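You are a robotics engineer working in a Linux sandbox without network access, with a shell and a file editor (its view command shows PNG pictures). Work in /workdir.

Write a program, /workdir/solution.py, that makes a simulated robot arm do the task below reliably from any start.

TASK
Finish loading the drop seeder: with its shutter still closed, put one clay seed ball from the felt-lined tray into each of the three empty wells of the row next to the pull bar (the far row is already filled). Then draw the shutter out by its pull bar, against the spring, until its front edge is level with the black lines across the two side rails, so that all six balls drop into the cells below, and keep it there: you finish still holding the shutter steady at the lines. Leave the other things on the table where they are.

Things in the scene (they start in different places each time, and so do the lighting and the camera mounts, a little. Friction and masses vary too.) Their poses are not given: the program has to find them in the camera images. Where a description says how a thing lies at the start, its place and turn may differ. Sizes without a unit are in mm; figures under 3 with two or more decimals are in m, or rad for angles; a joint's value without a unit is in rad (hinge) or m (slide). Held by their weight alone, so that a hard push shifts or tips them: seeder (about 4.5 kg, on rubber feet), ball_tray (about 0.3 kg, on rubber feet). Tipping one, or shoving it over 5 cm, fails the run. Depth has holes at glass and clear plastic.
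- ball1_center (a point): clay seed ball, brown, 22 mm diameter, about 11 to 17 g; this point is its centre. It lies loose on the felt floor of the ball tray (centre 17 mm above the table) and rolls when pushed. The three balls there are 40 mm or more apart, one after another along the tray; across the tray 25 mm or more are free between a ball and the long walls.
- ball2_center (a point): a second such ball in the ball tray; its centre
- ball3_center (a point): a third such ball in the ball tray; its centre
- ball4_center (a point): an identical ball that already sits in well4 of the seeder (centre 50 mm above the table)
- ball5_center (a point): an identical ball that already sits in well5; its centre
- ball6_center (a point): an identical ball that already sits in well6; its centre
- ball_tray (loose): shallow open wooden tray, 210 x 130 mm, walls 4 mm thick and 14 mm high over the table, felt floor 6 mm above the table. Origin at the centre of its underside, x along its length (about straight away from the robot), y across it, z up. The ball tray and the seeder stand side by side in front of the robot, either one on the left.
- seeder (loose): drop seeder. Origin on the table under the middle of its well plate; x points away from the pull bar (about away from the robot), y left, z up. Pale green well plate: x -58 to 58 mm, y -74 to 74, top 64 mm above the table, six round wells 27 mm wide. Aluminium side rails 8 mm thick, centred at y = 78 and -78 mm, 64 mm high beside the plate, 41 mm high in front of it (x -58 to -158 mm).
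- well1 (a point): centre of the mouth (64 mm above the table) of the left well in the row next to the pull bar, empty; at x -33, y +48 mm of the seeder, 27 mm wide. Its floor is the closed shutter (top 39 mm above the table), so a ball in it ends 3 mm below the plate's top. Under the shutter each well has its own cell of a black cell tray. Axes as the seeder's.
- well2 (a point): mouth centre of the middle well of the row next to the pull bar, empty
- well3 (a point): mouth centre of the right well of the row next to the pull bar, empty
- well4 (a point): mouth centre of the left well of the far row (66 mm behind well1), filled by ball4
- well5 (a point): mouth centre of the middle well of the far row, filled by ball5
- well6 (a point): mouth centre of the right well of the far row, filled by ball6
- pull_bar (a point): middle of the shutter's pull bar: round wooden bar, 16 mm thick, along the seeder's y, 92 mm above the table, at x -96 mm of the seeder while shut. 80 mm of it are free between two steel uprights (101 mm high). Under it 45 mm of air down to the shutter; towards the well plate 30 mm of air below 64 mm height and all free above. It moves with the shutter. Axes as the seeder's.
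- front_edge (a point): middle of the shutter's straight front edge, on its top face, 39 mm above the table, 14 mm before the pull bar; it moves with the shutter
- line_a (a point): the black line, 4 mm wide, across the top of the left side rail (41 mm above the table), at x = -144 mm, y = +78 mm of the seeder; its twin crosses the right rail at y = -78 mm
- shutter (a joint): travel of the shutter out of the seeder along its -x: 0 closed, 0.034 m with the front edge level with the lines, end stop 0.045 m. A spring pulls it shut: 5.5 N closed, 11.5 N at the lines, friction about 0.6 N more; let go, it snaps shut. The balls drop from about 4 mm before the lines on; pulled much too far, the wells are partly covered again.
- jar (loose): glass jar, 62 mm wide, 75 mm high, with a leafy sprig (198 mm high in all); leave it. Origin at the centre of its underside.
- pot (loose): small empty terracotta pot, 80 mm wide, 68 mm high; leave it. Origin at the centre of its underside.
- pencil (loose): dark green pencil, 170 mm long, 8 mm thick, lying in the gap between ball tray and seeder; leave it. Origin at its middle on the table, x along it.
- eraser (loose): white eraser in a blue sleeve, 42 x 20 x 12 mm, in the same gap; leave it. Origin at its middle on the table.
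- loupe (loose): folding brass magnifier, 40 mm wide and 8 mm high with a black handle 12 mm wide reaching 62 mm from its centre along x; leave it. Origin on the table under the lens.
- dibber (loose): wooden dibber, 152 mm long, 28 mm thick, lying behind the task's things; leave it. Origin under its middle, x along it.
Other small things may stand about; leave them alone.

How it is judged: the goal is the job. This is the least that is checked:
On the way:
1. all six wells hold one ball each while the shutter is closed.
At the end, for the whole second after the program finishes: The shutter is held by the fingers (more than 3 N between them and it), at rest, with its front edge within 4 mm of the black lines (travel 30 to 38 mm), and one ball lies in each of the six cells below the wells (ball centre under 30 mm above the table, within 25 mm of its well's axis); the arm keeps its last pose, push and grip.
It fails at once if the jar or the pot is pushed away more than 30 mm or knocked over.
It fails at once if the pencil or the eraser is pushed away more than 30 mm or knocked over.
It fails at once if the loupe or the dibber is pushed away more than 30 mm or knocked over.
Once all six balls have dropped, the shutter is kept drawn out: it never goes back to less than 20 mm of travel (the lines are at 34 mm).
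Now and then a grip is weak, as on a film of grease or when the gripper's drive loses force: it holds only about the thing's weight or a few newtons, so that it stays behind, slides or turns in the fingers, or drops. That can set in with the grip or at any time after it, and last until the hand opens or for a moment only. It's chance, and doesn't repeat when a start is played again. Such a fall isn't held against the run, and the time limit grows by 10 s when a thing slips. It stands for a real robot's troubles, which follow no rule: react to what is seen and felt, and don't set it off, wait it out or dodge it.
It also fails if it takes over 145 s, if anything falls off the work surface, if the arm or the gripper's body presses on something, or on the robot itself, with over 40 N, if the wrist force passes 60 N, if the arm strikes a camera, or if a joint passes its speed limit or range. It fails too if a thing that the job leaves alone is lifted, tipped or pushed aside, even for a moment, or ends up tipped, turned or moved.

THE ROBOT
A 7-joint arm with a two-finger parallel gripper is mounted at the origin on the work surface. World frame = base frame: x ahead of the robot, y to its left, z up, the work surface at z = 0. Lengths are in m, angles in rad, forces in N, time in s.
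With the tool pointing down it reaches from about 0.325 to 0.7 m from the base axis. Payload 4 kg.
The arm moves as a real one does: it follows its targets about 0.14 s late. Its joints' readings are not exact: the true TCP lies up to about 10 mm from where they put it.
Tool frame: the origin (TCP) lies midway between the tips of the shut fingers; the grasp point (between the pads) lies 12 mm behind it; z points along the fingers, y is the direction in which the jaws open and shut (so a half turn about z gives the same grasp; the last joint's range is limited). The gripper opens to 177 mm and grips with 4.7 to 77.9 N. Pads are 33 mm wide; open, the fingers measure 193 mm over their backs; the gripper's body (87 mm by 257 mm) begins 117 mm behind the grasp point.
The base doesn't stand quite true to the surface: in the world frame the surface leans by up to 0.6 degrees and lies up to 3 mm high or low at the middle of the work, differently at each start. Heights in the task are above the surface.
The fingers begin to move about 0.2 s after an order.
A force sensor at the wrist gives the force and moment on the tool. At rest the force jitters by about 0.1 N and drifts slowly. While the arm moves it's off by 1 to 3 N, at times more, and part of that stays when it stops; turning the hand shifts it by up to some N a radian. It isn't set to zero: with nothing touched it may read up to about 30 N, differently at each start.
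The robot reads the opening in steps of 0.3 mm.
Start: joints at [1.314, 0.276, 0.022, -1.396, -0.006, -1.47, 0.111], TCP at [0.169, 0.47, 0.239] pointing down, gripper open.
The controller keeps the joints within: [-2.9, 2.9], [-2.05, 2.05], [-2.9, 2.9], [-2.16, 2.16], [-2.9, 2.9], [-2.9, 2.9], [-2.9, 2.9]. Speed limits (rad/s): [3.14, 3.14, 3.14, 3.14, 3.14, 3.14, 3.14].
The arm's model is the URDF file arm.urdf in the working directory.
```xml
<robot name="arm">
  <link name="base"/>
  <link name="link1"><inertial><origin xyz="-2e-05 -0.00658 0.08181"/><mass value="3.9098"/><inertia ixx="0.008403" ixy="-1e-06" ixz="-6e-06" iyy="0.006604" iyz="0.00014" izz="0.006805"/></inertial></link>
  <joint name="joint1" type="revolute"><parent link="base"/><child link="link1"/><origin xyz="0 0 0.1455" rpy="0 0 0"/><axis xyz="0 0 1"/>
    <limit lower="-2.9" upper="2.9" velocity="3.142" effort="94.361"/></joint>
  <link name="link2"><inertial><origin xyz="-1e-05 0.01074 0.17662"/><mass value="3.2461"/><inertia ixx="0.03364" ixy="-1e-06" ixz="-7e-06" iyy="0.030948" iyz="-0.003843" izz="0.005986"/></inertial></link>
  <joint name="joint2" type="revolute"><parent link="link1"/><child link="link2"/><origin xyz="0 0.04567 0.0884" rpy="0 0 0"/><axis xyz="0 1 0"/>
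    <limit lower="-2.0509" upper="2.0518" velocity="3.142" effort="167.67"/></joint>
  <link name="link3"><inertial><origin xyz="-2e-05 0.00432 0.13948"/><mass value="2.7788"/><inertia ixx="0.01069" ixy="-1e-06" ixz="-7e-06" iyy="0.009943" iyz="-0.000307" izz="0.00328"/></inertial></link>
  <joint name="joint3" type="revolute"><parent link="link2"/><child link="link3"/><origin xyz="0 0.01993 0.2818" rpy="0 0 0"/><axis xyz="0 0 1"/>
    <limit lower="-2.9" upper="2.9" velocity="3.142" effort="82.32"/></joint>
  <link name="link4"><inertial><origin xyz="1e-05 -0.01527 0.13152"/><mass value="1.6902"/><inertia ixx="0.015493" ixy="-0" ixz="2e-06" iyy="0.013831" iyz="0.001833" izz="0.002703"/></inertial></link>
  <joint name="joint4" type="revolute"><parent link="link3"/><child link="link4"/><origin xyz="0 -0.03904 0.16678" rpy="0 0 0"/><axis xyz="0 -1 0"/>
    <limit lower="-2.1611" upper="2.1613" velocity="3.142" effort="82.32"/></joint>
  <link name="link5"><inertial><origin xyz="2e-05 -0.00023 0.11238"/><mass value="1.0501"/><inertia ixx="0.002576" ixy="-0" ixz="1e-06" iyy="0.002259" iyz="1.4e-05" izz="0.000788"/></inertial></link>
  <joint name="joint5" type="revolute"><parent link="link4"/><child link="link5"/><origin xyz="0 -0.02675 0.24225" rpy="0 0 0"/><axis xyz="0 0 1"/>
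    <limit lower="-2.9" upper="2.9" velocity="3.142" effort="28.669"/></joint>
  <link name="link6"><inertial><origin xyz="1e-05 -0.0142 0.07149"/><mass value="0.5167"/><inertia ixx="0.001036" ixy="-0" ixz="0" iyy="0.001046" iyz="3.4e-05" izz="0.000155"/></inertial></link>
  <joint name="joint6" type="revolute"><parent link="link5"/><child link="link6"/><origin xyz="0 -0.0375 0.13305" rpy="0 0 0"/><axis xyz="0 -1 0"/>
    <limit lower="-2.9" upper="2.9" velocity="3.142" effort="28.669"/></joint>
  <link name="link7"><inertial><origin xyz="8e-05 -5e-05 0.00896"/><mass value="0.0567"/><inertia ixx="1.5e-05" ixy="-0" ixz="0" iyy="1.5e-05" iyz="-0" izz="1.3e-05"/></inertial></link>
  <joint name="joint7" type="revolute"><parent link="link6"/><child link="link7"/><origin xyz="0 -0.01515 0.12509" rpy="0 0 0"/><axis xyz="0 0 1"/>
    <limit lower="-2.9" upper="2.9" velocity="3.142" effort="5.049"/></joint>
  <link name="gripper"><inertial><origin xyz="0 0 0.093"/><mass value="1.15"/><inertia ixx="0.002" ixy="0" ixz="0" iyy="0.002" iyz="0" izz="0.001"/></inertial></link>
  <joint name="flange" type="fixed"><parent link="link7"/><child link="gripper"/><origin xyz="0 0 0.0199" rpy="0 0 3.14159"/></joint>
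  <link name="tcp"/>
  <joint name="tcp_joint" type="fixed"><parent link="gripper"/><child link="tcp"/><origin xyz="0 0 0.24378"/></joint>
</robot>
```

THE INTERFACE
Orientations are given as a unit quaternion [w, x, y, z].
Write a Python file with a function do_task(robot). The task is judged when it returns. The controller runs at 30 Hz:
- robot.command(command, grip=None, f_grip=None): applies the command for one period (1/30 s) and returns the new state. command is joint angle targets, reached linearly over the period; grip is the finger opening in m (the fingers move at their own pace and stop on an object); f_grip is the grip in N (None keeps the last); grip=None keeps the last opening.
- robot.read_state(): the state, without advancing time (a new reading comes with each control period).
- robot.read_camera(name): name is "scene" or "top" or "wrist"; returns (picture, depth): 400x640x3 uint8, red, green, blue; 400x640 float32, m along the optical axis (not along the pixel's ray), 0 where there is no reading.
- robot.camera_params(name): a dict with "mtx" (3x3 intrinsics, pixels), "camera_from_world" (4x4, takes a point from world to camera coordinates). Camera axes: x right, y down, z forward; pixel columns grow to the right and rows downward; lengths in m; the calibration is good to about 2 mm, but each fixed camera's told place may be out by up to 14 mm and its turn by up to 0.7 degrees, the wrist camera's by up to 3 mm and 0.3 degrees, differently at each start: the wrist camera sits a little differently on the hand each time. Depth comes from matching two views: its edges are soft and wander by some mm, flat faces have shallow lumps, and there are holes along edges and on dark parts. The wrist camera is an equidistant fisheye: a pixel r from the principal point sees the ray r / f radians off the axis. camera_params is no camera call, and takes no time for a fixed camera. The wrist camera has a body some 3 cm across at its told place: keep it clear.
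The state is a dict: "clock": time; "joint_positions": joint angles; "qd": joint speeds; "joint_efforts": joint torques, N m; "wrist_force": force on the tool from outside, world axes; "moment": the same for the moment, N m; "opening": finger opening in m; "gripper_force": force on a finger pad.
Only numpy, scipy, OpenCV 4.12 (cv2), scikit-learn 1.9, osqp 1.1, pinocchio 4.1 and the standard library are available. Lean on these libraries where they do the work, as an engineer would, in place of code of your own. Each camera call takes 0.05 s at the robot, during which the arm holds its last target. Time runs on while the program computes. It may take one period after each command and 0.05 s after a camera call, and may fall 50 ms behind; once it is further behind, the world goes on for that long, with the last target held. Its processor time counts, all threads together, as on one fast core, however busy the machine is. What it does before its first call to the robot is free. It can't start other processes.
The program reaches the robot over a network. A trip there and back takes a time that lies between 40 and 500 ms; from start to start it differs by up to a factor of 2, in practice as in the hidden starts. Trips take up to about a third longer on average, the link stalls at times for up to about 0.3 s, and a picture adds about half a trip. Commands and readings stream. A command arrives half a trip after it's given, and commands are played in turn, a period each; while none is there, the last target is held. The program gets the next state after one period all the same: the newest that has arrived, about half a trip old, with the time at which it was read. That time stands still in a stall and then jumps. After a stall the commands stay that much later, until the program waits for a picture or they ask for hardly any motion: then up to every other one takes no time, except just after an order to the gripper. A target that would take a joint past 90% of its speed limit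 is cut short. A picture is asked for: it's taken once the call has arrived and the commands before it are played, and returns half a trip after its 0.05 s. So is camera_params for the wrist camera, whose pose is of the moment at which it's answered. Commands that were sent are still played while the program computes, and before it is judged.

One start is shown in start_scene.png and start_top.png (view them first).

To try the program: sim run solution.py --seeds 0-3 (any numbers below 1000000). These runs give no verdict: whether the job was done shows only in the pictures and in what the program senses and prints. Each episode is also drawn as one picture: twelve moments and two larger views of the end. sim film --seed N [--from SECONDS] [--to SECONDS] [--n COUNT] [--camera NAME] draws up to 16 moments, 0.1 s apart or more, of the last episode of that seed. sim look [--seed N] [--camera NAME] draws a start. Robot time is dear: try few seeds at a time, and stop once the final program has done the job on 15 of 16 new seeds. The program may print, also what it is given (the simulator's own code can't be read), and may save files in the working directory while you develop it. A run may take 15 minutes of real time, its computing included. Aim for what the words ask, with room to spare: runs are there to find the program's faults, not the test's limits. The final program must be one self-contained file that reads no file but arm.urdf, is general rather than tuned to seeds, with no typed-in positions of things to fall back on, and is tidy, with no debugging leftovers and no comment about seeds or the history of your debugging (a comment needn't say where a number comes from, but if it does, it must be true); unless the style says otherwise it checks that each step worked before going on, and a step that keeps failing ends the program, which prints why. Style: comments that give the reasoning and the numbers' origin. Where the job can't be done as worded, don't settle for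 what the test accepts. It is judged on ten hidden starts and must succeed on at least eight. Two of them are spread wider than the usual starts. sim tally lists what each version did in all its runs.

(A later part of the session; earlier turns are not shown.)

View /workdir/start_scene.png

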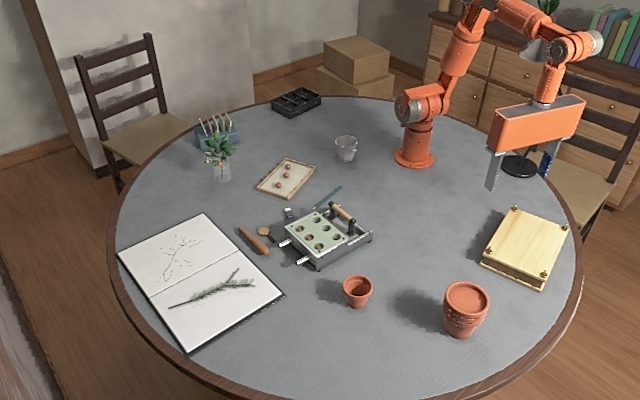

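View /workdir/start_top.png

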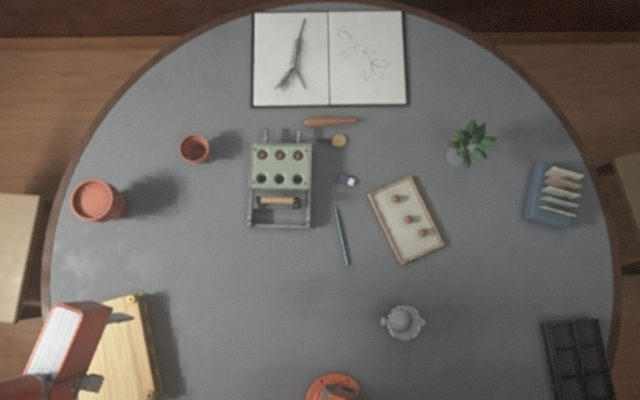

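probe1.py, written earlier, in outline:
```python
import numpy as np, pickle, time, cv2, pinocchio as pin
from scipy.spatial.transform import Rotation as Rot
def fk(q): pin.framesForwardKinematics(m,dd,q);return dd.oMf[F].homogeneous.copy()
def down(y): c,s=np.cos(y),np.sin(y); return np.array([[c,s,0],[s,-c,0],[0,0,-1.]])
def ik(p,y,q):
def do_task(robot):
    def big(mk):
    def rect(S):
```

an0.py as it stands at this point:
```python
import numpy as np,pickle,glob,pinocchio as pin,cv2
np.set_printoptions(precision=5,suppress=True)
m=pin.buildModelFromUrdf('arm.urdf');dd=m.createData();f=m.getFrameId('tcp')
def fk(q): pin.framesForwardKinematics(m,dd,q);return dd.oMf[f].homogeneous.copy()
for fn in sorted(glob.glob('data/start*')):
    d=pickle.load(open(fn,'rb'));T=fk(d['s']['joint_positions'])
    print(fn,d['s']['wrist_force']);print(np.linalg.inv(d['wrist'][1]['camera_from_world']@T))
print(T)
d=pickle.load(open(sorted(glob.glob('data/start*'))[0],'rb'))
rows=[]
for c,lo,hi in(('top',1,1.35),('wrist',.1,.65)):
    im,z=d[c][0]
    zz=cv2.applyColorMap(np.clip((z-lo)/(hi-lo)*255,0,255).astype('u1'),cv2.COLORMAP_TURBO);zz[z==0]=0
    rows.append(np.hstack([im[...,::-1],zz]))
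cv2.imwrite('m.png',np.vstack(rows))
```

```bash
cd /workdir; cat > solution.py <<'E'
"""Load the drop seeder's three empty wells, then draw its shutter out to the lines and hold it.

The top camera only tells roughly where things are: its told pose may be some centimetres out at the
table.  Everything that is touched is measured again with the wrist camera from just above it, so
that the errors of the joint readings are the same in the measurement and in the move, and cancel.

Lengths are in m.  A hand pose is (x, y, z, yaw): the TCP pointing down, with the tool's x axis (the
wrist camera's side) at yaw, so that the jaws move across that direction.
"""
import cv2
import numpy as np
import pinocchio as pin
from scipy.optimize import least_squares

DT = 1 / 30

# The things, from the task's description.
BALL_R = 0.011
TRAY_HALF = np.array([0.105, 0.065])
PLATE_Z = 0.064
WELLS = np.array([(x, y) for x in (-0.033, 0.033) for y in (0.048, 0.0, -0.048)])  # near row first
BAR_X, BAR_Z, BAR_R = -0.096, 0.092, 0.008
LINE_TRAVEL = 0.034
# The seeder's flat top: the plate, both rails, and a back wall 8 mm thick (seen in the pictures).
TOP_FRONT, TOP_BACK, TOP_SIDE = -0.058, 0.066, 0.082

# The hand, from the robot's description.
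PAD_HALF = 0.0165
FINGER_THICK = 0.009            # (193 - 177) / 2 = 8 mm, and 1 mm to spare
BODY_HALF = (0.0435, 0.1285)
BODY_ABOVE_TIPS = 0.129
GRASP_DEPTH = 0.012

BALL_OPENING = 0.040            # 9 mm of play on each side of a ball
BALL_FORCE = 15.0               # about a hundred times a ball's weight
BAR_OPENING = 0.040             # the inner finger's back stays 10 mm from the plate's front
BAR_FORCE = 45.0                # well above the spring's 12 N, so that it can't prise the jaws apart


class Failure(Exception):
    """A step can't be completed; the message says why."""


# ---------------------------------------------------------------------------------------- geometry

def frame(x, y, z, yaw):
    """Homogeneous matrix of a level frame."""
    c, s = np.cos(yaw), np.sin(yaw)
    return np.array([[c, -s, 0, x], [s, c, 0, y], [0, 0, 1, z], [0, 0, 0, 1.0]])


def to_world(pose, points):
    return np.asarray(points) @ pose[:3, :3].T + pose[:3, 3]


def to_local(pose, points):
    return (np.asarray(points) - pose[:3, 3]) @ pose[:3, :3]


def yaw_of(pose):
    return np.arctan2(pose[1, 0], pose[0, 0])


def box_distance(x, y, half_x, half_y):
    """Signed distance to a centred rectangle, negative inside."""
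    dx, dy = np.abs(x) - half_x, np.abs(y) - half_y
    return np.hypot(np.maximum(dx, 0), np.maximum(dy, 0)) + np.minimum(np.maximum(dx, dy), 0)


def fit_plane(points, bands):
    """(a, b, c) of z = a x + b y + c through most of the points, trimmed to ever narrower bands."""
    rows = np.c_[points[:, :2], np.ones(len(points))]
    plane = np.array([0, 0, np.median(points[:, 2])])
    for band in bands:
        near = np.abs(rows @ plane - points[:, 2]) < band
        plane = np.linalg.lstsq(rows[near], points[near, 2], rcond=None)[0]
    return plane


def height_over(plane, points):
    return points[..., 2] - points[..., :2] @ plane[:2] - plane[2]


def grow(mask, pixels):
    return cv2.dilate(mask.astype(np.uint8), np.ones((2 * pixels + 1,) * 2, np.uint8)) > 0


# ---------------------------------------------------------------------------------------- pictures

class View:
    """One picture, with a world point and a colour balanced on the grey table for each pixel."""

    def __init__(self, picture, depth, mtx, pose, fisheye):
        self.mtx, self.pose, self.fisheye = mtx, pose, fisheye
        self.eye = pose[:3, 3]
        v, u = np.indices(depth.shape, dtype=np.float32)
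        x, y = (u - mtx[0, 2]) / mtx[0, 0], (v - mtx[1, 2]) / mtx[1, 1]
        if fisheye:
            angle = np.maximum(np.hypot(x, y), 1e-6)
            x, y = x * np.tan(angle) / angle, y * np.tan(angle) / angle
        # The median closes single holes and takes the noise down.
        depth = cv2.medianBlur(depth, 3)
        self.valid = depth > 0
        self.points = to_world(pose, np.dstack([x * depth, y * depth, depth]))
        self.hand = np.zeros(depth.shape, bool)
        colour = cv2.GaussianBlur(picture.astype(np.float32), (0, 0), 0.8) + 1
        on_table = self.valid & (np.abs(self.points[..., 2]) < 0.025)
        colour /= np.median(colour[on_table][::7], axis=0)
        self.brightness = colour.mean(axis=2)
        # Shares of the sum don't change with shade.  Redness is about 0.11 on a ball, 0.055 on
        # the tray's wood and 0.015 on its felt; warmth sets the whole tray off from the table.
        self.redness = (colour[..., 0] - colour[..., 1]) / (3 * self.brightness)
        self.warmth = (colour[..., 0] - colour[..., 2]) / (3 * self.brightness)

    def sample(self, image, points):
        """The image's values where a 2-D array of world points is seen; 0 outside the picture."""
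        p = to_local(self.pose, points)
        off_axis = np.maximum(np.hypot(p[..., 0], p[..., 1]), 1e-9)
        scale = np.arctan2(off_axis, p[..., 2]) / off_axis if self.fisheye else 1 / p[..., 2]
        u = self.mtx[0, 2] + self.mtx[0, 0] * scale * p[..., 0]
        v = self.mtx[1, 2] + self.mtx[1, 1] * scale * p[..., 1]
        return cv2.remap(image.astype(np.float32), u.astype(np.float32), v.astype(np.float32),
                         cv2.INTER_NEAREST)

    def mask_hand(self, tool, opening):
        """Mark the pixels on the gripper and, as depth edges are soft, those next to them."""
        p = to_local(tool, self.points)
        beside = np.abs(p[..., 1]) - opening / 2
        finger = (np.abs(p[..., 0]) < 0.022) & (beside > -0.002) & (beside < 0.018) & (p[..., 2] < 0.002)
        body = (np.abs(p[..., 0]) < 0.06) & (np.abs(p[..., 1]) < 0.15) & (p[..., 2] < -0.1)
        self.hand = grow(self.valid & (finger | body), 3)

    @property
    def scene(self):
        """Pixels with a depth that isn't the hand's."""
        return self.valid & ~self.hand


class TopMap:
    """The top camera's picture as maps of the table, for rough places and for what is in the way."""
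    CELL = 0.005
    X, Y = np.mgrid[0.15:0.95:CELL, -0.65:0.65:CELL]

    def __init__(self, view):
        self.view = view
        p = view.points
        radius = np.hypot(p[..., 0], p[..., 1])
        low = view.valid & (np.abs(p[..., 2]) < 0.04) & (radius < 0.8)
        self.table = fit_plane(p[low][::5], (0.02, 0.01, 0.005, 0.004))
        self.height = height_over(self.table, p)
        # Nothing on the table is higher than the 198 mm sprig, so what is higher is the arm.
        arm = grow(view.valid & (self.height > 0.225), 5)
        self.things = view.valid & ~arm & (radius > 0.2) & (radius < 1.0) & (self.height > -0.02)
        self.height = np.where(self.things, self.height, 0)
        self.shift = np.zeros(2)    # to the arm's coordinates; set once the wrist camera has looked

    def grid(self, image, height):
        """An image laid out on a level plane at the given height over the table."""
        z = self.table[0] * self.X + self.table[1] * self.Y + self.table[2] + height
        return self.view.sample(image, np.dstack([self.X, self.Y, z]))

    def match(self, maps, templates):
        """Best (score, x, y, yaw) of the templates, each a function of a thing's own x and y."""
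        half = 38
        gx, gy = np.mgrid[-half:half + 1, -half:half + 1] * self.CELL
        maps = [cv2.copyMakeBorder(m, half, half, half, half, cv2.BORDER_REPLICATE) for m in maps]
        reach = np.hypot(self.X, self.Y)
        in_reach = (reach > 0.3) & (reach < 0.85)
        best = (-1.0,)
        for yaw in np.radians(np.arange(-88, 90, 4)):
            c, s = np.cos(yaw), np.sin(yaw)
            score = 0
            for image, template in zip(maps, templates):
                values, used = template(c * gx + s * gy, c * gy - s * gx)
                score = score + self.correlate(image, values, used) / len(maps)
            at = np.unravel_index(np.argmax(score * in_reach), score.shape)
            best = max(best, (score[at], self.X[at], self.Y[at], yaw))
        return best

    @staticmethod
    def correlate(image, values, used):
        """Normalised correlation over the used cells, damped where the image is nearly flat."""
        used = used.astype(np.float32)
        count = used.sum()
        values = ((values - (values * used).sum() / count) * used).astype(np.float32)
        mean = cv2.matchTemplate(image, used, cv2.TM_CCORR) / count
        spread = cv2.matchTemplate(image ** 2, used, cv2.TM_CCORR) - count * mean ** 2
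        energy = (values ** 2).sum()
        return cv2.matchTemplate(image, values, cv2.TM_CCORR) / np.sqrt(energy * np.maximum(spread, 0.3 * energy))

    def find_seeder(self):
        """By its shape alone, which no lighting changes."""
        def shape(x, y):
            between = np.abs(y) < TOP_SIDE
            z = np.where(between & (x > -0.158) & (x < 0) & ((x > -0.11) | (np.abs(y) > 0.074)), 0.04, 0)
            z = np.where(between & (x > TOP_FRONT) & (x < TOP_BACK), PLATE_Z, z)
            z = np.where((np.abs(x - BAR_X) < BAR_R) & (np.abs(y) < 0.05), BAR_Z, z)
            return z, box_distance(x + 0.046, y, 0.112, TOP_SIDE) < 0.03
        score, x, y, yaw = self.match([self.grid(self.height, PLATE_Z)], [shape])
        if score < 0.6:
            raise Failure(f"the top camera shows no seeder (best match {score:.2f})")
        return frame(x, y, 0, yaw)

    def find_tray(self):
        """It is too shallow for this camera's depth, but lighter and warmer than the table."""
        def patch(level):
            def template(x, y):
                distance = box_distance(x, y, *TRAY_HALF)
                return level * (distance < 0), distance < 0.03
            return template
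        low = self.things & (self.height < 0.035)
        light = np.clip(self.view.brightness - 1, 0, 0.5) * low
        warm = np.clip(self.view.warmth, 0, 0.05) * low
        score, x, y, yaw = self.match([self.grid(light, 0.01), self.grid(warm, 0.01)], [patch(0.4), patch(0.04)])
        if score < 0.5:
            raise Failure(f"the top camera shows no ball tray (best match {score:.2f})")
        return frame(x, y, 0, yaw)

    def obstacles(self):
        """(x, y, height) of everything that stands clearly above the table."""
        tall = self.height > 0.02
        return np.c_[self.view.points[tall][:, :2] + self.shift, self.height[tall]]

    def was_red(self, point):
        """Whether something reddish (a pot, the dibber) was at this place when the map was made."""
        spot = np.r_[point[:2] - self.shift, point[2]]
        return self.view.sample(self.view.redness, spot[None, None])[0, 0] > 0.05

    def new_red_spots(self, before):
        """Places of small things that are red in this map and weren't in the earlier one."""
        new = (self.view.redness > 0.04) & (self.view.redness - before.view.redness > 0.035)
        new &= self.things & before.things & (self.height < 0.1)
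        count, labels, stats, _ = cv2.connectedComponentsWithStats(new.astype(np.uint8))
        spots = []
        for i in range(1, count):
            if 12 <= stats[i, cv2.CC_STAT_AREA] <= 150:     # a ball covers about 55 pixels
                xy = np.median(self.view.points[labels == i], axis=0)[:2] + before.shift
                spots.append(np.r_[xy, np.median(self.height[labels == i])])
        return spots


def fit_seeder(view, guess):
    """The seeder's frame from a wrist picture, or None.  The guess may be a few centimetres out.

    Each pixel either lies on the plane of the seeder's top or looks past it.  The outline and the
    six wells are fitted to that, first blurred, then sharp; some 1 m of edge averages out the
    wandering of the depth edges.
    """
    local = to_local(guess, view.points)
    level = view.scene & (np.abs(local[..., 2] - PLATE_Z) < 0.018)
    level &= box_distance(local[..., 0], local[..., 1], 0.06, 0.08) < 0
    if level.sum() < 1500:
        return None
    plane = fit_plane(view.points[level][::3], (0.008, 0.004, 0.002, 0.002))
    height = height_over(plane, view.points)
    seen = view.scene & ~grow(view.valid & (height > 0.006), 2)
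    seen &= box_distance(local[..., 0], local[..., 1], 0.11, 0.13) < 0
    eye_height = height_over(plane, view.eye)
    crossing = view.eye + (view.points[seen] - view.eye) * (eye_height / (eye_height - height[seen]))[:, None]
    on_top = np.where(height[seen] > -0.003, 1.0, -1.0)

    def inside(params, points):
        """Distance inside the top's outline, and from the nearest well's axis."""
        x, y, _ = to_local(frame(params[0], params[1], 0, params[2]), points).T
        outline = -box_distance(x - (TOP_FRONT + TOP_BACK) / 2, y, (TOP_BACK - TOP_FRONT) / 2, TOP_SIDE)
        well = np.hypot(np.abs(x) - WELLS[3, 0], np.minimum(np.abs(y), np.abs(np.abs(y) - WELLS[0, 1])))
        return outline + params[3], well

    # x, y, yaw, and two allowances for soft edges: the outline's growth and the wells' radius.
    params = np.array([guess[0, 3], guess[1, 3], yaw_of(guess), 0.0, 0.015])
    for blur, with_wells in ((0.012, False), (0.004, False), (0.0015, True)):
        outline, well = inside(params, crossing)
        use = (np.abs(outline) < 4 * blur) & (well > 0.02)
        if with_wells:
            use |= (well > 0.009) & (well < 0.021)      # a ball's top, further in, is nearly level with the plate
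        use = np.flatnonzero(use)
        if len(use) < 500:
            return None
        use = use[::1 + len(use) // 5000]

        def misfit(p):
            outline, well = inside(p, crossing[use])
            distance = np.minimum(outline, well - p[4]) if with_wells else outline
            return np.r_[np.tanh(distance / blur) - on_top[use], 2000 * p[3], 500 * (p[4] - 0.015)]
        fit = least_squares(misfit, params, x_scale=[1, 1, 10, 1, 1], xtol=1e-5, ftol=1e-5, max_nfev=20)
        params = fit.x
    if np.mean(np.abs(fit.fun) > 1) > 0.2:
        return None

    up = np.r_[-plane[:2], 1] / np.linalg.norm(np.r_[plane[:2], 1])
    ahead = np.array([np.cos(params[2]), np.sin(params[2]), 0])
    ahead -= up * (ahead @ up)
    ahead /= np.linalg.norm(ahead)
    pose = np.eye(4)
    pose[:3, :3] = np.c_[ahead, np.cross(up, ahead), up]
    pose[:3, 3] = np.r_[params[:2], plane @ [params[0], params[1], 1]] - PLATE_Z * up
    return pose


def well_states(view, seeder):
    """'ball', 'empty' or 'covered' for each well, by how high the sight lines into it end.

    They end at about 60 mm on a ball and at 39 mm on the shutter.
    """
    dx, dy = np.mgrid[-0.004:0.0041:0.001, -0.004:0.0041:0.001]
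    heights = np.where(view.valid, to_local(seeder, view.points)[..., 2], 0)
    states = []
    for x, y in WELLS:
        patch = to_world(seeder, np.dstack([x + dx, y + dy, np.full_like(dx, 0.058)]))
        seen = view.sample(view.hand, patch) == 0
        z = np.median(view.sample(heights, patch)[seen]) if seen.mean() > 0.4 else np.inf
        states.append("empty" if z < 0.052 else "ball" if z < 0.068 else "covered")
    return states


def find_balls(view):
    """Centres of the balls in a wrist picture: round red blobs of a ball's size that stand free."""
    offset = view.points - view.eye
    distance = np.linalg.norm(offset, axis=2)
    red = (view.redness > 0.06) & (distance > 0.17) & (view.points[..., 2] > -0.03) | (view.redness > 0.06) & ~view.valid
    # Closing fills the highlight.
    red = cv2.morphologyEx(red.astype(np.uint8), cv2.MORPH_CLOSE, cv2.getStructuringElement(cv2.MORPH_ELLIPSE, (7, 7)))
    pixels = cv2.distanceTransform(red, cv2.DIST_L2, 5)
    inradius = pixels * distance / view.mtx[0, 0]
    peaks = view.valid & (pixels >= cv2.dilate(pixels, np.ones((9, 9)))) & (inradius > 0.006) & (inradius < 0.0135)
    balls = []
    for v, u in np.argwhere(peaks):
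        window = np.s_[max(v - 40, 0):v + 41, max(u - 40, 0):u + 41]
        valid = view.valid[window]
        ranges, is_red = distance[window][valid], red[window][valid] > 0
        rays = offset[window][valid] / ranges[:, None]
        axis, reach = offset[v, u] / distance[v, u], distance[v, u] + BALL_R
        for _ in range(3):
            aside = np.linalg.norm(rays - axis, axis=1) * reach
            disc = is_red & (aside < BALL_R + 0.001)
            axis = rays[disc].mean(axis=0)
            axis /= np.linalg.norm(axis)
            cap = aside < 0.007
            if not cap.any():
                break
            reach = np.median(ranges[cap] + np.sqrt(BALL_R ** 2 - aside[cap] ** 2))
        centre = view.eye + reach * axis
        ring = (aside > 0.014) & (aside < 0.019)
        # Round a ball little is both red and as near as its centre; the dibber or a pot goes on.
        goes_on = np.mean((is_red & (ranges < reach))[ring]) > 0.12
        filled = np.mean(is_red[aside < 0.009]) > 0.75
        if filled and not goes_on and all(np.linalg.norm(centre - b) > BALL_R for b in balls):
            balls.append(centre)
    return balls


def measure_travel(view, seeder):
    """The shutter's travel from the wooden bar's place in a wrist picture, or None."""
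    p = to_local(seeder, view.points)
    wood = view.scene & (view.warmth > 0.05) & (np.abs(p[..., 1]) < 0.038)
    wood &= (np.abs(p[..., 2] - BAR_Z - 0.004) < 0.008) & (p[..., 0] < -0.075) & (p[..., 0] > -0.16)
    if wood.sum() < 60:
        return None
    x, _, z = p[wood].T
    fit = least_squares(lambda c: np.hypot(x - c[0], z - BAR_Z) - BAR_R, [np.median(x)], loss="soft_l1", f_scale=0.001)
    return BAR_X - fit.x[0]


def plan_grasp(view, ball, tall_things, yaw):
    """(hand pose, opening) with the most room round a ball, the plainest among equals; or None."""
    points = view.points[view.scene]
    points = points[np.hypot(*(points - ball)[:, :2].T) < 0.06]
    sight = (ball - view.eye) / np.linalg.norm(ball - view.eye)
    # Leave out the ball and the skirt that its soft depth edge trails along the line of sight.
    points = points[np.linalg.norm(np.cross(points - ball, sight), axis=1) > BALL_R + 0.003]
    tall_things = tall_things[tall_things[:, 2] > ball[2] + BODY_ABOVE_TIPS - 0.025]
    azimuth = np.arctan2(ball[1], ball[0])
    best, best_score = None, -np.inf
    # The tips go 6.5 mm past the centre, 4.5 mm short of the floor; 3 mm still grips, over a wall.
    for depth, depth_cost in ((0.0065, 0), (0.003, 0.003)):
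        near = points[points[:, 2] > ball[2] - depth - 0.0015]
        for turn in np.radians(np.arange(-170, 180, 10)):
            if abs(yaw + turn - azimuth) > 1.75:       # keeps the wrist camera away from the forearm
                continue
            axes = frame(*ball, yaw + turn)
            x, y, _ = to_local(axes, near).T
            tx, ty, _ = to_local(axes, tall_things).T
            body_room = box_distance(tx, ty, *BODY_HALF).min(initial=1) - 0.015
            for opening, opening_cost in ((BALL_OPENING, 0), (0.030, 0.0015)):
                for shift in (0, -0.005, 0.005, -0.009, 0.009):
                    # The fingers sweep everything from their open backs in to the ball.
                    room = box_distance(x - shift, np.abs(y) - (opening / 2 + FINGER_THICK + BALL_R) / 2,
                                        PAD_HALF, (opening / 2 + FINGER_THICK - BALL_R) / 2).min(initial=1)
                    room = min(room, body_room)
                    score = min(room, 0.005) - depth_cost - opening_cost - 0.2 * abs(shift) - 0.001 * abs(turn)
                    if room > 0.0005 and score > best_score:
                        best_score = score
                        best = np.r_[to_world(axes, [shift, 0, -depth]), yaw + turn], opening
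    return best


# --------------------------------------------------------------------------------------------- arm

class Arm:
    """Smooth moves of the downward hand, the gripper, and wrist pictures in the arm's coordinates."""
    FREE = [0, 1, 3, 4, 5, 6]       # joint 3 keeps its place, and with it the elbow
    LIMITS = np.array([2.9, 2.05, 2.9, 2.16, 2.9, 2.9, 2.9]) - 0.02

    def __init__(self, robot):
        self.robot = robot
        self.model = pin.buildModelFromUrdf("arm.urdf")
        self.data = self.model.createData()
        self.tcp = self.model.getFrameId("tcp")
        self.state = robot.read_state()
        self.q = np.array(self.state["joint_positions"])
        tool = self.tool(self.q)
        self.pose = np.r_[tool[:3, 3], yaw_of(tool)]
        camera = robot.camera_params("wrist")
        self.mtx = camera["mtx"]
        self.mount = np.linalg.inv(camera["camera_from_world"] @ tool)
        self.opening, self.force = None, None

    def tool(self, q):
        pin.framesForwardKinematics(self.model, self.data, np.asarray(q))
        return self.data.oMf[self.tcp].homogeneous.copy()

    def solve(self, pose, q):
        """Joint angles for a hand pose, by Newton steps from q; None if it is out of reach."""
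        goal = frame(*pose) @ np.diag([1.0, -1, -1, 1])
        q = q.copy()
        for _ in range(40):
            tool = self.tool(q)
            error = np.r_[goal[:3, 3] - tool[:3, 3], pin.log3(goal[:3, :3] @ tool[:3, :3].T)]
            if np.abs(error).max() < 1e-5:
                # With the elbow nearly straight, small moves of the hand need fast joints.
                return q if (np.abs(q) < self.LIMITS).all() and q[3] < -0.25 else None
            jacobian = pin.computeFrameJacobian(self.model, self.data, q, self.tcp, pin.LOCAL_WORLD_ALIGNED)
            step = np.linalg.lstsq(jacobian[:, self.FREE], error, rcond=1e-4)[0]
            q[self.FREE] += step * min(1, 0.3 / np.abs(step).max())
        return None

    def reaches(self, pose):
        azimuth = np.arctan2(pose[1], pose[0])
        return self.solve(pose, np.array([azimuth, 0.5, self.q[2], -1.4, 0, -1.2, azimuth - pose[3]])) is not None

    def tick(self, pose=None):
        """One control period, towards a new pose if one is given."""
        if pose is not None:
            q = self.solve(pose, self.q)
            if q is None:
                raise Failure(f"the hand can't reach {np.round(pose, 3)}")
            self.q, self.pose = q, np.array(pose)
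        self.state = self.robot.command(self.q, self.opening, self.force)

    def wait(self, seconds):
        for _ in range(round(seconds / DT)):
            self.tick()

    def move(self, *poses, speed=0.3, stop=None):
        """Straight minimum-jerk legs, slightly overlapped.  False if stop() ended the move early.

        The speed is a leg's mean, in m/s; the peak is 1.9 times that.
        """
        start = self.pose
        legs = np.diff([start, *poses], axis=0)
        legs = legs[np.abs(legs).max(axis=1) > 1e-5]
        if not len(legs):
            return True
        lengths = np.linalg.norm(legs[:, :3], axis=1)
        # The root keeps accelerations under 1.5 m/s^2; 0.8 rad/s leaves the last joint room to
        # make up for the first one's turn as well.
        spans = np.max([lengths / speed, 2 * np.sqrt(lengths), np.abs(legs[:, 3]) / 0.8, 0.3 + 0 * lengths], axis=0)
        begins = np.r_[0, np.cumsum(spans[:-1] - 0.3 * np.minimum(spans[:-1], spans[1:]))]
        t, rate, stopped = 0.0, 1.0, False
        while t < begins[-1] + spans[-1] and rate > 0:
            stopped = stopped or (stop is not None and stop())
            rate -= 0.2 * stopped       # brake along the path within five periods
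            t += DT * max(rate, 0)
            s = np.clip((t - begins) / spans, 0, 1)
            self.tick(start + (s ** 3 * (10 - 15 * s + 6 * s ** 2)) @ legs)
        return not stopped

    def lower(self, pose):
        """Go to just above a pose and slowly down; on meeting something, back up and say False."""
        above = self.pose.copy()
        rest = np.array(self.state["wrist_force"])

        def bumped():       # the sensor is off by up to about 3 N in a move
            return np.linalg.norm(self.state["wrist_force"] - rest) > 8
        over = np.r_[pose[:2], max(above[2], pose[2]), pose[3]]
        near = np.r_[pose[:2], min(over[2], pose[2] + 0.02), pose[3]]
        if self.move(over, near, speed=0.15, stop=bumped) and self.move(pose, speed=0.03, stop=bumped):
            return True
        print("the hand met something on its way down")
        self.move(np.r_[self.pose[:2], over[2], self.pose[3]])
        return False

    def open(self, opening):
        """Set the jaws and wait until the readings show them there."""
        self.opening = opening
        for _ in range(round(3 / DT)):
            self.tick()
            if abs(self.state["opening"] - opening) < 0.002:
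                return
        raise Failure("the jaws don't open")

    def close(self, force):
        """Shut the jaws and return the opening at which they come to rest."""
        before = self.state["opening"]
        self.opening, self.force = 0.0, force
        readings = {}       # by the time of reading, which stands still while the link stalls
        for _ in range(round(3 / DT)):
            self.tick()
            readings[self.state["clock"]] = self.state["opening"]
            last = list(readings.values())[-6:]
            if len(last) == 6 and np.ptp(last) < 0.0005 and last[-1] < before - 0.003:
                break
        return self.state["opening"]

    def look(self):
        """A wrist picture, once the arm (0.14 s behind its targets) has come to rest."""
        self.wait(0.3)
        picture, depth = self.robot.read_camera("wrist")
        self.state = self.robot.read_state()
        tool = self.tool(self.state["joint_positions"])
        view = View(picture, depth, self.mtx, tool @ self.mount, fisheye=True)
        view.mask_hand(tool, self.state["opening"])
        return view

    def centre_camera(self):
        """Correct the camera's told place so that it sees the two pads evenly about the TCP."""
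        view = self.look()
        x, y, z = to_local(self.tool(self.state["joint_positions"]), view.points[view.valid]).T
        pads = (np.abs(x) < 0.009) & (z > -0.06) & (z < -0.01)
        sides = [y[pads & (np.abs(y - side * self.state["opening"] / 2) < 0.007)] for side in (1, -1)]
        if min(map(len, sides)) < 100:
            raise Failure("the wrist camera doesn't show the finger pads")
        self.mount[1, 3] -= (np.median(sides[0]) + np.median(sides[1])) / 2

    def top_map(self):
        camera = self.robot.camera_params("top")
        picture, depth = self.robot.read_camera("top")
        return TopMap(View(picture, depth, camera["mtx"], np.linalg.inv(camera["camera_from_world"]), fisheye=False))


# --------------------------------------------------------------------------------------------- job

class Job:
    def __init__(self, robot):
        self.arm = Arm(robot)
        self.home = self.arm.pose.copy()
        self.map = self.arm.top_map()
        self.seeder = self.map.find_seeder()
        self.tray = self.map.find_tray()
        self.obstacles = self.map.obstacles()
        self.balls = []         # where loose balls were last seen
        self.lost_at = []       # where the hand was when a ball left it unasked

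    def say(self, text):
        print(f"{self.arm.state['clock']:6.1f} s  {text}")

    def run(self):
        self.arm.centre_camera()
        self.arm.opening, self.arm.force = BALL_OPENING, BALL_FORCE
        rough = self.seeder
        wells = self.survey()
        # The two cameras' disagreement about the seeder corrects the rest of the top map.
        self.map.shift = (self.seeder - rough)[:2, 3]
        self.tray[:2, 3] += self.map.shift
        self.obstacles = self.map.obstacles()
        self.load(wells)
        self.draw_shutter()

    # Getting about.

    def over_seeder(self, x, y, z, turn=0.0):
        return np.r_[to_world(self.seeder, [x, y, z]), yaw_of(self.seeder) + turn]

    def travel(self, *poses, speed=0.3, stop=None):
        """Up, across and down to the last pose, as low as the things on the way allow."""
        route = [self.arm.pose, *poses]
        a, b = route[0], route[1]
        middle = (a + b) / 2
        radius = np.hypot(*middle[:2])
        if radius < 0.42 and np.linalg.norm((b - a)[:2]) > 0.25:    # bow out round the arm's base
            route.insert(1, np.r_[middle[:2] * 0.45 / radius, middle[2:]])
        clear = 0.05
        for a, b in zip(route, route[1:]):
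            for pose in np.linspace(a, b, 3 + int(np.abs((b - a) * [1, 1, 0, 0.15]).max() / 0.02)):
                x, y, z = to_local(frame(*pose[:2], 0, pose[3]), self.obstacles).T
                fingers = box_distance(x, y, PAD_HALF, BALL_OPENING / 2 + FINGER_THICK) < 0.02
                body = box_distance(x, y, *BODY_HALF) < 0.03
                clear = max(clear, z[fingers].max(initial=0) + 0.02, z[body].max(initial=0) + 0.025 - BODY_ABOVE_TIPS)
        raised = [np.r_[pose[:2], max(pose[2], clear), pose[3]] for pose in route]
        return self.arm.move(*raised, route[-1], speed=speed, stop=stop)

    def view_from(self, point, yaw, height):
        """A picture with the point 45 mm ahead of the fingers, where they hide nothing round it."""
        pose = np.r_[to_world(frame(*point[:2], 0, yaw), [-0.045, 0, height]), yaw]
        for radius in np.linspace(np.hypot(*pose[:2]), 0.55, 12):
            pose[:2] *= radius / np.hypot(*pose[:2])
            if self.arm.reaches(pose):
                break
        self.travel(pose)
        return self.arm.look()

    # Seeing.

    def see_seeder(self):
        """A picture from where the hand is, with the seeder's frame measured anew in it."""
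        for _ in range(3):
            view = self.arm.look()
            seeder = fit_seeder(view, self.seeder)
            if seeder is not None:
                self.seeder = seeder
                return view
        raise Failure("the wrist camera can't make out the seeder")

    def survey(self):
        """The wells' states, from a place where the fingers hide none of them."""
        self.travel(self.over_seeder(-0.07, 0, 0.14))
        view = self.see_seeder()
        self.note_balls(view)
        return well_states(view, self.seeder)

    def in_tray(self, point):
        return box_distance(*to_local(self.tray, point)[:2], *TRAY_HALF) < 0.01

    def note_balls(self, view):
        """Remember the loose balls in a picture, and return them."""
        loose = []
        for ball in find_balls(view):
            x, y, z = to_local(self.seeder, ball)
            in_well = z < 0.06 and np.hypot(*(WELLS - [x, y]).T).min() < 0.014
            # Outside the tray only a ball that was dropped can be, on a spot that wasn't red before.
            dropped = self.lost_at and z < 0.09 and not self.map.was_red(ball) or self.lost_at and abs(z - 0.074) < 0.008 and box_distance(x, y, 0.06, 0.08) < 0
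            if not in_well and (self.in_tray(ball) or dropped):
                loose.append(ball)
        self.balls = [b for b in self.balls if all(np.linalg.norm(b - new) > 0.02 for new in loose)] + loose
        return loose

    def search(self):
        """Look for loose balls: in the tray, where one was lost, and at last over the whole table."""
        self.note_balls(self.view_from(self.tray[:3, 3] - 0.03 * self.tray[:3, 0], yaw_of(self.tray), 0.12))
        for point in reversed(self.lost_at):
            if not self.balls:
                self.note_balls(self.view_from(point, np.arctan2(point[1], point[0]), 0.2))
        if not self.balls and self.lost_at:
            self.travel(self.home)
            self.arm.wait(0.3)
            self.balls = self.arm.top_map().new_red_spots(self.map)

    # Loading.

    def load(self, wells):
        setbacks = 0
        while wells != ["ball"] * 6:
            if setbacks > 7:
                raise Failure(f"the wells can't be filled after {setbacks} setbacks: {wells}")
            filled = wells.count("ball")
            if not self.balls:
                self.search()
            if not self.balls:
                self.say("no loose ball in sight")
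                setbacks += 2
                wells = self.survey()
            elif self.pick():
                self.place(wells)
                wells = self.survey()
                self.say(f"wells: {' '.join(wells)}")
                if wells.count("ball") <= filled:
                    self.lost_at.append(self.arm.pose[:3])
                    setbacks += 1
            else:
                setbacks += 1

    def pick(self):
        """Take up a ball.  Those in the tray go first, which gives a dropped one time to settle."""
        self.balls.sort(key=lambda b: (not self.in_tray(b), np.hypot(*b[:2])))
        ball = self.balls[0]
        yaw = yaw_of(self.tray) if self.in_tray(ball) else np.arctan2(ball[1], ball[0])
        for _ in range(3):
            view = self.view_from(ball, yaw, max(0.07, ball[2] + 0.04))
            self.balls = [b for b in self.balls if np.linalg.norm(b - ball) > 0.015]
            seen = min(self.note_balls(view), key=lambda b: np.linalg.norm(b - ball), default=None)
            if seen is None or np.linalg.norm(seen - ball) > 0.1:
                self.say("the ball isn't where it was seen")
                return False
            moved, ball = np.linalg.norm(seen - ball), seen
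            grasp = plan_grasp(view, ball, self.obstacles, yaw)
            if grasp is None or not self.arm.reaches(grasp[0]):
                self.say(f"no way to grip the ball at {np.round(ball, 3)}")
                return False
            pose, opening = grasp
            # The errors cancel only between like poses of the arm: after a big change, look again.
            if abs(pose[3] - yaw) < 0.6 and moved < 0.03:
                break
            yaw = pose[3]
        self.arm.open(opening)
        if not self.arm.lower(pose):
            return False
        width = self.arm.close(BALL_FORCE)
        self.say(f"gripped {width * 1000:.1f} mm with {self.arm.state['gripper_force']:.1f} N")
        if abs(width - 2 * BALL_R) < 0.003 and self.arm.move(pose + [0, 0, 0.03, 0], speed=0.06, stop=self.ball_gone):
            self.balls = [b for b in self.balls if b is not ball]
            return True
        self.say("the ball isn't in the fingers")
        self.lost_at.append(ball)
        self.arm.move(pose + [0, 0, 0.05, 0])
        self.arm.open(BALL_OPENING)
        return False

    def ball_gone(self):
        return self.arm.state["opening"] < 2 * BALL_R - 0.006

    def place(self, wells):
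        """Carry the held ball to an empty well and let it go in the well's mouth."""
        side = np.sign(to_local(self.seeder, self.arm.pose[:3])[1])
        # The furthest well first: then a ball is only carried over wells that could take it.
        empty = [i for i, state in enumerate(wells) if state != "ball"]
        x, y = WELLS[min(empty, key=lambda i: (wells[i] != "empty", side * WELLS[i, 1]))]
        # Come in over the middle of the plate: a ball that fell behind the pull bar, onto the
        # shutter, would be out of the fingers' reach.
        route = [self.over_seeder(x, y, 0.088)]
        if box_distance(*to_local(self.seeder, self.arm.pose[:3])[:2], 0.06, TOP_SIDE) > 0.03:
            route.insert(0, self.over_seeder(0, side * 0.09, 0.088))
        if self.travel(*route, speed=0.15, stop=self.ball_gone):
            view = self.see_seeder()
            held = [b - self.arm.pose[:3] for b in find_balls(view) if np.linalg.norm(b - self.arm.pose[:3]) < 0.022]
            # The tips stop 4 mm over the plate, with the ball's underside in the chamfered mouth.
            pose = self.over_seeder(x, y, PLATE_Z + 0.004)
            if held:
                along = frame(0, 0, 0, pose[3])[:3, 0]      # across the jaws the pads centre it
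                pose[:3] -= (held[0] @ along) * along
            if not self.ball_gone():
                self.arm.lower(pose)
        if self.ball_gone():
            self.say("the ball slipped out of the fingers")
            self.lost_at.append(self.arm.pose[:3])
        self.arm.open(BALL_OPENING)

    # The shutter.

    def draw_shutter(self):
        self.grip_bar()
        out = -np.r_[self.seeder[:3, 0], 0]
        travel = 0.0015
        for _ in range(6):
            self.arm.move(self.arm.pose + (LINE_TRAVEL - travel) * out, speed=0.025)
            view = self.see_seeder()
            travel = measure_travel(view, self.seeder)
            tcp = to_local(self.seeder, self.arm.pose[:3])
            wells = well_states(view, self.seeder)
            self.say(f"travel {travel*1000:.1f} mm tcp {(BAR_X-tcp[0])*1000:.1f} {wells} {self.arm.state['opening']} {self.arm.state['gripper_force']} {self.arm.state['wrist_force']}")
            if abs(travel - LINE_TRAVEL) < 0.001:
                break
        self.arm.wait(0.5)

    def grip_bar(self):
        """One finger on each side of the bar, so that the pull is borne by a pad, not by friction."""
        azimuth = np.arctan2(self.seeder[1, 3], self.seeder[0, 3])
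        turn = np.pi / 2 if yaw_of(self.seeder) < azimuth else -np.pi / 2
        for _ in range(3):
            self.arm.opening = BAR_OPENING
            self.travel(self.over_seeder(BAR_X, 0, 0.125, turn))
            view = self.see_seeder()
            self.say(f"shut {measure_travel(view, self.seeder)} {self.arm.state['wrist_force']}")
            # 1.5 mm towards the robot: an error then draws on the spring, not on the shutter's stop.
            if self.arm.lower(self.over_seeder(BAR_X - 0.0015, 0, BAR_Z - GRASP_DEPTH, turn)):
                width = self.arm.close(BAR_FORCE)
                self.say(f"gripped {width * 1000:.1f} mm with {self.arm.state['gripper_force']:.1f} N")
                if abs(width - 2 * BAR_R) < 0.003:
                    return
                self.arm.open(BAR_OPENING)
        raise Failure("the pull bar can't be gripped")


def do_task(robot):
    try:
        Job(robot).run()
    except Failure as reason:
        print(f"stopped: {reason}")
E
cat > off.py <<'E'
import numpy as np,pickle,glob,cv2,time
from solution import *
from probe1 import fk
np.set_printoptions(precision=1,suppress=True,linewidth=200)
M=np.array([[-0.00115,-0.978,-0.20859,0.07015],[1,-0.0012,0.0001,-0.0014],[-0.0004,-0.20859,0.978,-0.22329],[0,0,0,1]])
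K=np.array([[309.70691629,0,318.04924708],[0,309.70691629,199.17014132],[0,0,1]])
def tm(im,z,cp): return TopMap(View(im,z,cp['mtx'],np.linalg.inv(cp['camera_from_world']),False))
def screws(v,S):
    out=[]
    for sx in(-.046,.046):
      for sy in(.068,-.068):
        dx,dy=np.mgrid[-.006:.0061:.00025,-.006:.0061:.00025]
        G=to_world(S,np.dstack([sx+dx,sy+dy,dx*0+.064]))
        b=v.sample(v.brightness,G);w=np.clip(np.median(b)*.75-b,0,None)*(np.hypot(dx,dy)<.0052)
        if v.sample(v.hand,G).any() or w.sum()==0: out.append([np.nan]*2)
        else: out.append([sx+(w*dx).sum()/w.sum(),sy+(w*dy).sum()/w.sum()])
    return np.array(out)*1000
if __name__=='__main__':
  om=TopMap.match
  def mm(s,*a):
    t=time.time();r=om(s,*a);print('match',np.round(r,3).tolist(),time.time()-t);return r
  TopMap.match=mm
  for fn in sorted(glob.glob('data/start*')):
    d=pickle.load(open(fn,'rb'));m=tm(*d['top'][0],d['top'][1]);m.find_seeder();m.find_tray();print(m.obstacles().shape)
  for fn in sorted(glob.glob('data/p1*')):
    d=pickle.load(open(fn,'rb'));m=tm(*d['top']);S0=m.find_seeder();Tr=m.find_tray()
    for name,im,z,st,q in d['shots']:
        t=time.time();T=fk(st['joint_positions']);v=View(im,z,K,T@M,True);v.mask_hand(T,st['opening']);t1=time.time()
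        b=find_balls(v);t2=time.time()
        if name[0]!='t':
            S=fit_seeder(v,S0);t3=time.time();print(name,S[:3,3]*1000,round(np.degrees(yaw_of(S)),2),well_states(v,S),measure_travel(v,S),np.round([t1-t,t2-t1,t3-t2],3).tolist())
            print('    screws',screws(v,S).ravel());print('    balls',[to_local(S,x)*1000 for x in b])
        else:
            print(name,[x*1000 for x in b]);t=time.time()
            for x in b: print(plan_grasp(v,x,m.obstacles(),yaw_of(Tr)),time.time()-t)
E
OMP_NUM_THREADS=1 python3 off.py
```

```text
match [0.914, 0.515, 0.295, -0.14] 0.19889044761657715
match [0.8, 0.605, -0.225, 0.209] 0.2785663604736328
(21261, 3)
match [0.905, 0.595, -0.29, 0.0] 0.11563229560852051
match [0.739, 0.465, 0.29, 0.14] 0.23183393478393555
(20384, 3)
match [0.916, 0.57, 0.305, 0.14] 0.1187295913696289
match [0.809, 0.565, -0.19, -0.209] 0.23531746864318848
(20034, 3)
match [0.92, 0.565, -0.115, 0.768] 0.11045598983764648
match [0.782, 0.635, 0.21, -0.419] 0.22160005569458008
(19943, 3)
match [0.92, 0.565, -0.115, 0.768] 0.17455172538757324
match [0.782, 0.635, 0.21, -0.419] 0.40120458602905273
s_high [ 575.1 -141.8    2.5] 43.46 ['empty', 'empty', 'empty', 'ball', 'ball', 'ball'] 0.0006967344201912057 [0.049, 0.082, 0.056]
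    screws [-46.8  67.5 -44.9 -69.   43.5  68.9  45.  -67.9]
    balls [array([32.7, 47.5, 50. ]), array([33.7, -0.2, 49.8]), array([ 34.8, -48.2,  49.8])]
s_mid [ 575.7 -140.5    2.4] 44.28 ['covered', 'covered', 'empty', 'ball', 'ball', 'ball'] 0.00030532950332098907 [0.038, 0.035, 0.063]
    screws [  nan   nan -45.8 -68.7  44.4  68.1  44.2 -68.7]
    balls [array([ 34.4, -48.9,  50.2]), array([32.7, 47.6, 50. ]), array([33.3, -0.8, 49.9]), array([-127.3, -541.3,   -4.9])]
s_low [ 576.  -139.8    2.3] 44.33 ['empty', 'empty', 'empty', 'ball', 'ball', 'ball'] None [0.028, 0.025, 0.058]
    screws [-46.1  68.2 -46.1 -68.7  44.2  68.   44.  -68.9]
    balls [array([32.3, 47.4, 50.1]), array([32.6, -1.1, 50. ]), array([ 34.3, -49.5,  49.9])]
s_mid2 [ 575.9 -140.4    2.4] 44.28 ['empty', 'empty', 'empty', 'ball', 'ball', 'ball'] 0.00029862770149474693 [0.031, 0.05, 0.059]
    screws [  nan   nan -45.9 -68.5  44.3  68.2  43.9 -68.6]
    balls [array([32.8, 47.5, 50. ]), array([33.1, -0.9, 49.7]), array([ 33.9, -48.9,  50. ])]
bar [ 576.9 -143.3    1.9] 44.31 ['empty', 'covered', 'covered', 'ball', 'ball', 'ball'] -0.0011690218561330457 [0.028, 0.038, 0.058]
    screws [-44.   68.    nan   nan  44.5  68.8   nan   nan]
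    balls [array([284. , 242.4,  19.8]), array([271.8, 188.4,  17.3]), array([285.9, 124.4,  18.2])]
t_high [array([989.8, 482.2,  -6.4]), array([697.1, 150.8,  19.6]), array([642.2, 186.7,  19.8]), array([612.7, 232.7,  19.7])]
None 0.020312786102294922
(array([ 0.7,  0.2,  0. , -0.4]), 0.04) 0.03496503829956055
(array([ 0.6,  0.2,  0. , -0.4]), 0.04) 0.053843021392822266
(array([ 0.6,  0.2,  0. , -0.6]), 0.04) 0.07125139236450195
t_low [array([697. , 151.7,  19.4]), array([642.3, 187.4,  19.7]), array([612.4, 233.5,  19.6]), array([751.8, 678.4,  -5.4])]
(array([ 0.7,  0.2,  0. , -0.4]), 0.04) 0.01679253578186035
(array([ 0.6,  0.2,  0. , -0.4]), 0.04) 0.03148937225341797
(array([ 0.6,  0.2,  0. , -0.4]), 0.04) 0.0468897819519043
None 0.06378483772277832
match [0.914, 0.515, 0.295, -0.14] 0.1147005558013916
match [0.8, 0.605, -0.225, 0.209] 0.22254037857055664
s_high [505.1 292.1   6.5] -10.4 ['empty', 'empty', 'empty', 'ball', 'ball', 'ball'] 0.0003412850546259949 [0.024, 0.045, 0.065]
    screws [-45.3  68.5 -45.9 -68.7  45.3  68.3  44.5 -69.3]
    balls [array([ 234.2, -466.8,   17.1]), array([ 186.9, -489.9,   15.9]), array([ 143. , -524.3,   15.3]), array([ 32.3, -47.9,  49.5]), array([32.5, 48.8, 50. ]), array([32.2,  0.9, 49.5]), array([-174. , 1090.1, -173.1]), array([-97.3,  32.9,  88.8])]
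s_mid [504.1 293.3   6.6] -10.48 ['empty', 'empty', 'empty', 'ball', 'ball', 'ball'] 0.0009419944744865627 [0.04, 0.072, 0.088]
    screws [-45.9  67.9 -45.7 -69.4  44.6  68.3  44.7 -69.3]
    balls [array([ 236.7, -466.5,   16.6]), array([ 188.8, -488.6,   16.3]), array([ 144.9, -520.6,   17.8]), array([32.1, 48.7, 50.3]), array([31.6,  1.1, 50.2]), array([ 32.4, -48.1,  49.6]), array([-97.8,   8.7,  89.1]), array([-12.7,  83.6, 302. ])]
s_low [503.7 293.4   6.6] -10.25 ['empty', 'covered', 'empty', 'ball', 'ball', 'ball'] None [0.036, 0.079, 0.11]
    screws [-45.3  68.1 -45.9 -69.1  45.   68.4  44.5 -69.2]
    balls [array([265. , 388.1,  -4.7]), array([ 62.9, 455.9,  -5.4]), array([31.9,  1.2, 49.7]), array([ 32.2, -48.2,  50. ]), array([32.3, 48.5, 50.1])]
s_mid2 [504.  293.2   6.6] -10.34 ['covered', 'empty', 'empty', 'ball', 'ball', 'ball'] 0.0008589623132433805 [0.033, 0.113, 0.099]
    screws [  nan   nan -45.9 -69.1  45.   68.4  44.6 -69.2]
    balls [array([ 235.5, -466. ,   17.3]), array([ 187.6, -487.4,   17.6]), array([ 143.5, -521.3,   17.9]), array([ 32.5, -48. ,  49.3]), array([32.1, 48.8, 50. ]), array([31.9,  1.1, 49.9]), array([-13.6, 107.4, 312.9])]
bar [506.4 292.1   6.6] -10.4 ['empty', 'empty', 'covered', 'ball', 'ball', 'ball'] -0.0003200878330058554 [0.04, 0.092, 0.057]
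    screws [-44.   67.5   nan   nan  46.8  67.6   nan   nan]
    balls [array([364.5, 329.8,  -4.2]), array([-259. ,  167.6,   49.3]), array([-545.3,  214.7,   51.4]), array([-477.5,   71.5,   51.8]), array([35.2, 47.2, 50.4]), array([35.1, -1.4, 50.6]), array([ 35.5, -50.6,  50.9])]
t_high [array([ 647. , -209.5,   20.8]), array([ 596.2, -222.6,   20.9]), array([ 546.8, -247.9,   20.9]), array([ 637.8, -313.5,  339.8]), array([ 633.1, -287.8,  338.9]), array([ 604.7, -154.4,  339. ])]
(array([ 0.6, -0.2,  0. ,  0.2]), 0.04) 0.016989469528198242
(array([ 0.6, -0.2,  0. ,  0.2]), 0.04) 0.033654212951660156
(array([ 0.5, -0.2,  0. ,  0.6]), 0.04) 0.04994344711303711
(array([ 0.6, -0.3,  0.3,  0.2]), 0.04) 0.06420421600341797
(array([ 0.6, -0.3,  0.3,  0.2]), 0.04) 0.07702207565307617
(array([ 0.6, -0.2,  0.3,  0.2]), 0.04) 0.08970928192138672
t_low [array([ 647.5, -208.2,   21. ]), array([ 596.7, -221.5,   21.2]), array([ 601.5, -754.1,    0.7]), array([ 547.3, -247.1,   21.2]), array([ 597. , -129.2,  240.2]), array([ 607.2, -160.7,  238.5])]
(array([ 0.6, -0.2,  0. ,  0.2]), 0.04) 0.019654035568237305
(array([ 0.6, -0.2,  0. ,  0.2]), 0.04) 0.03887009620666504
(array([ 0.6, -0.8, -0. ,  0. ]), 0.04) 0.05567765235900879
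(array([ 0.5, -0.2,  0. ,  0.2]), 0.04) 0.07149481773376465
(array([ 0.6, -0.1,  0.2,  0.2]), 0.04) 0.08504056930541992
(array([ 0.6, -0.2,  0.2,  0.2]), 0.04) 0.09791231155395508
numpy/_core/fromnumeric.py:3860: RuntimeWarning: Mean of empty slice.
  return _methods._mean(a, axis=axis, dtype=dtype,
numpy/_core/_methods.py:144: RuntimeWarning: invalid value encountered in scalar divide
  ret = ret.dtype.type(ret / rcount)
```

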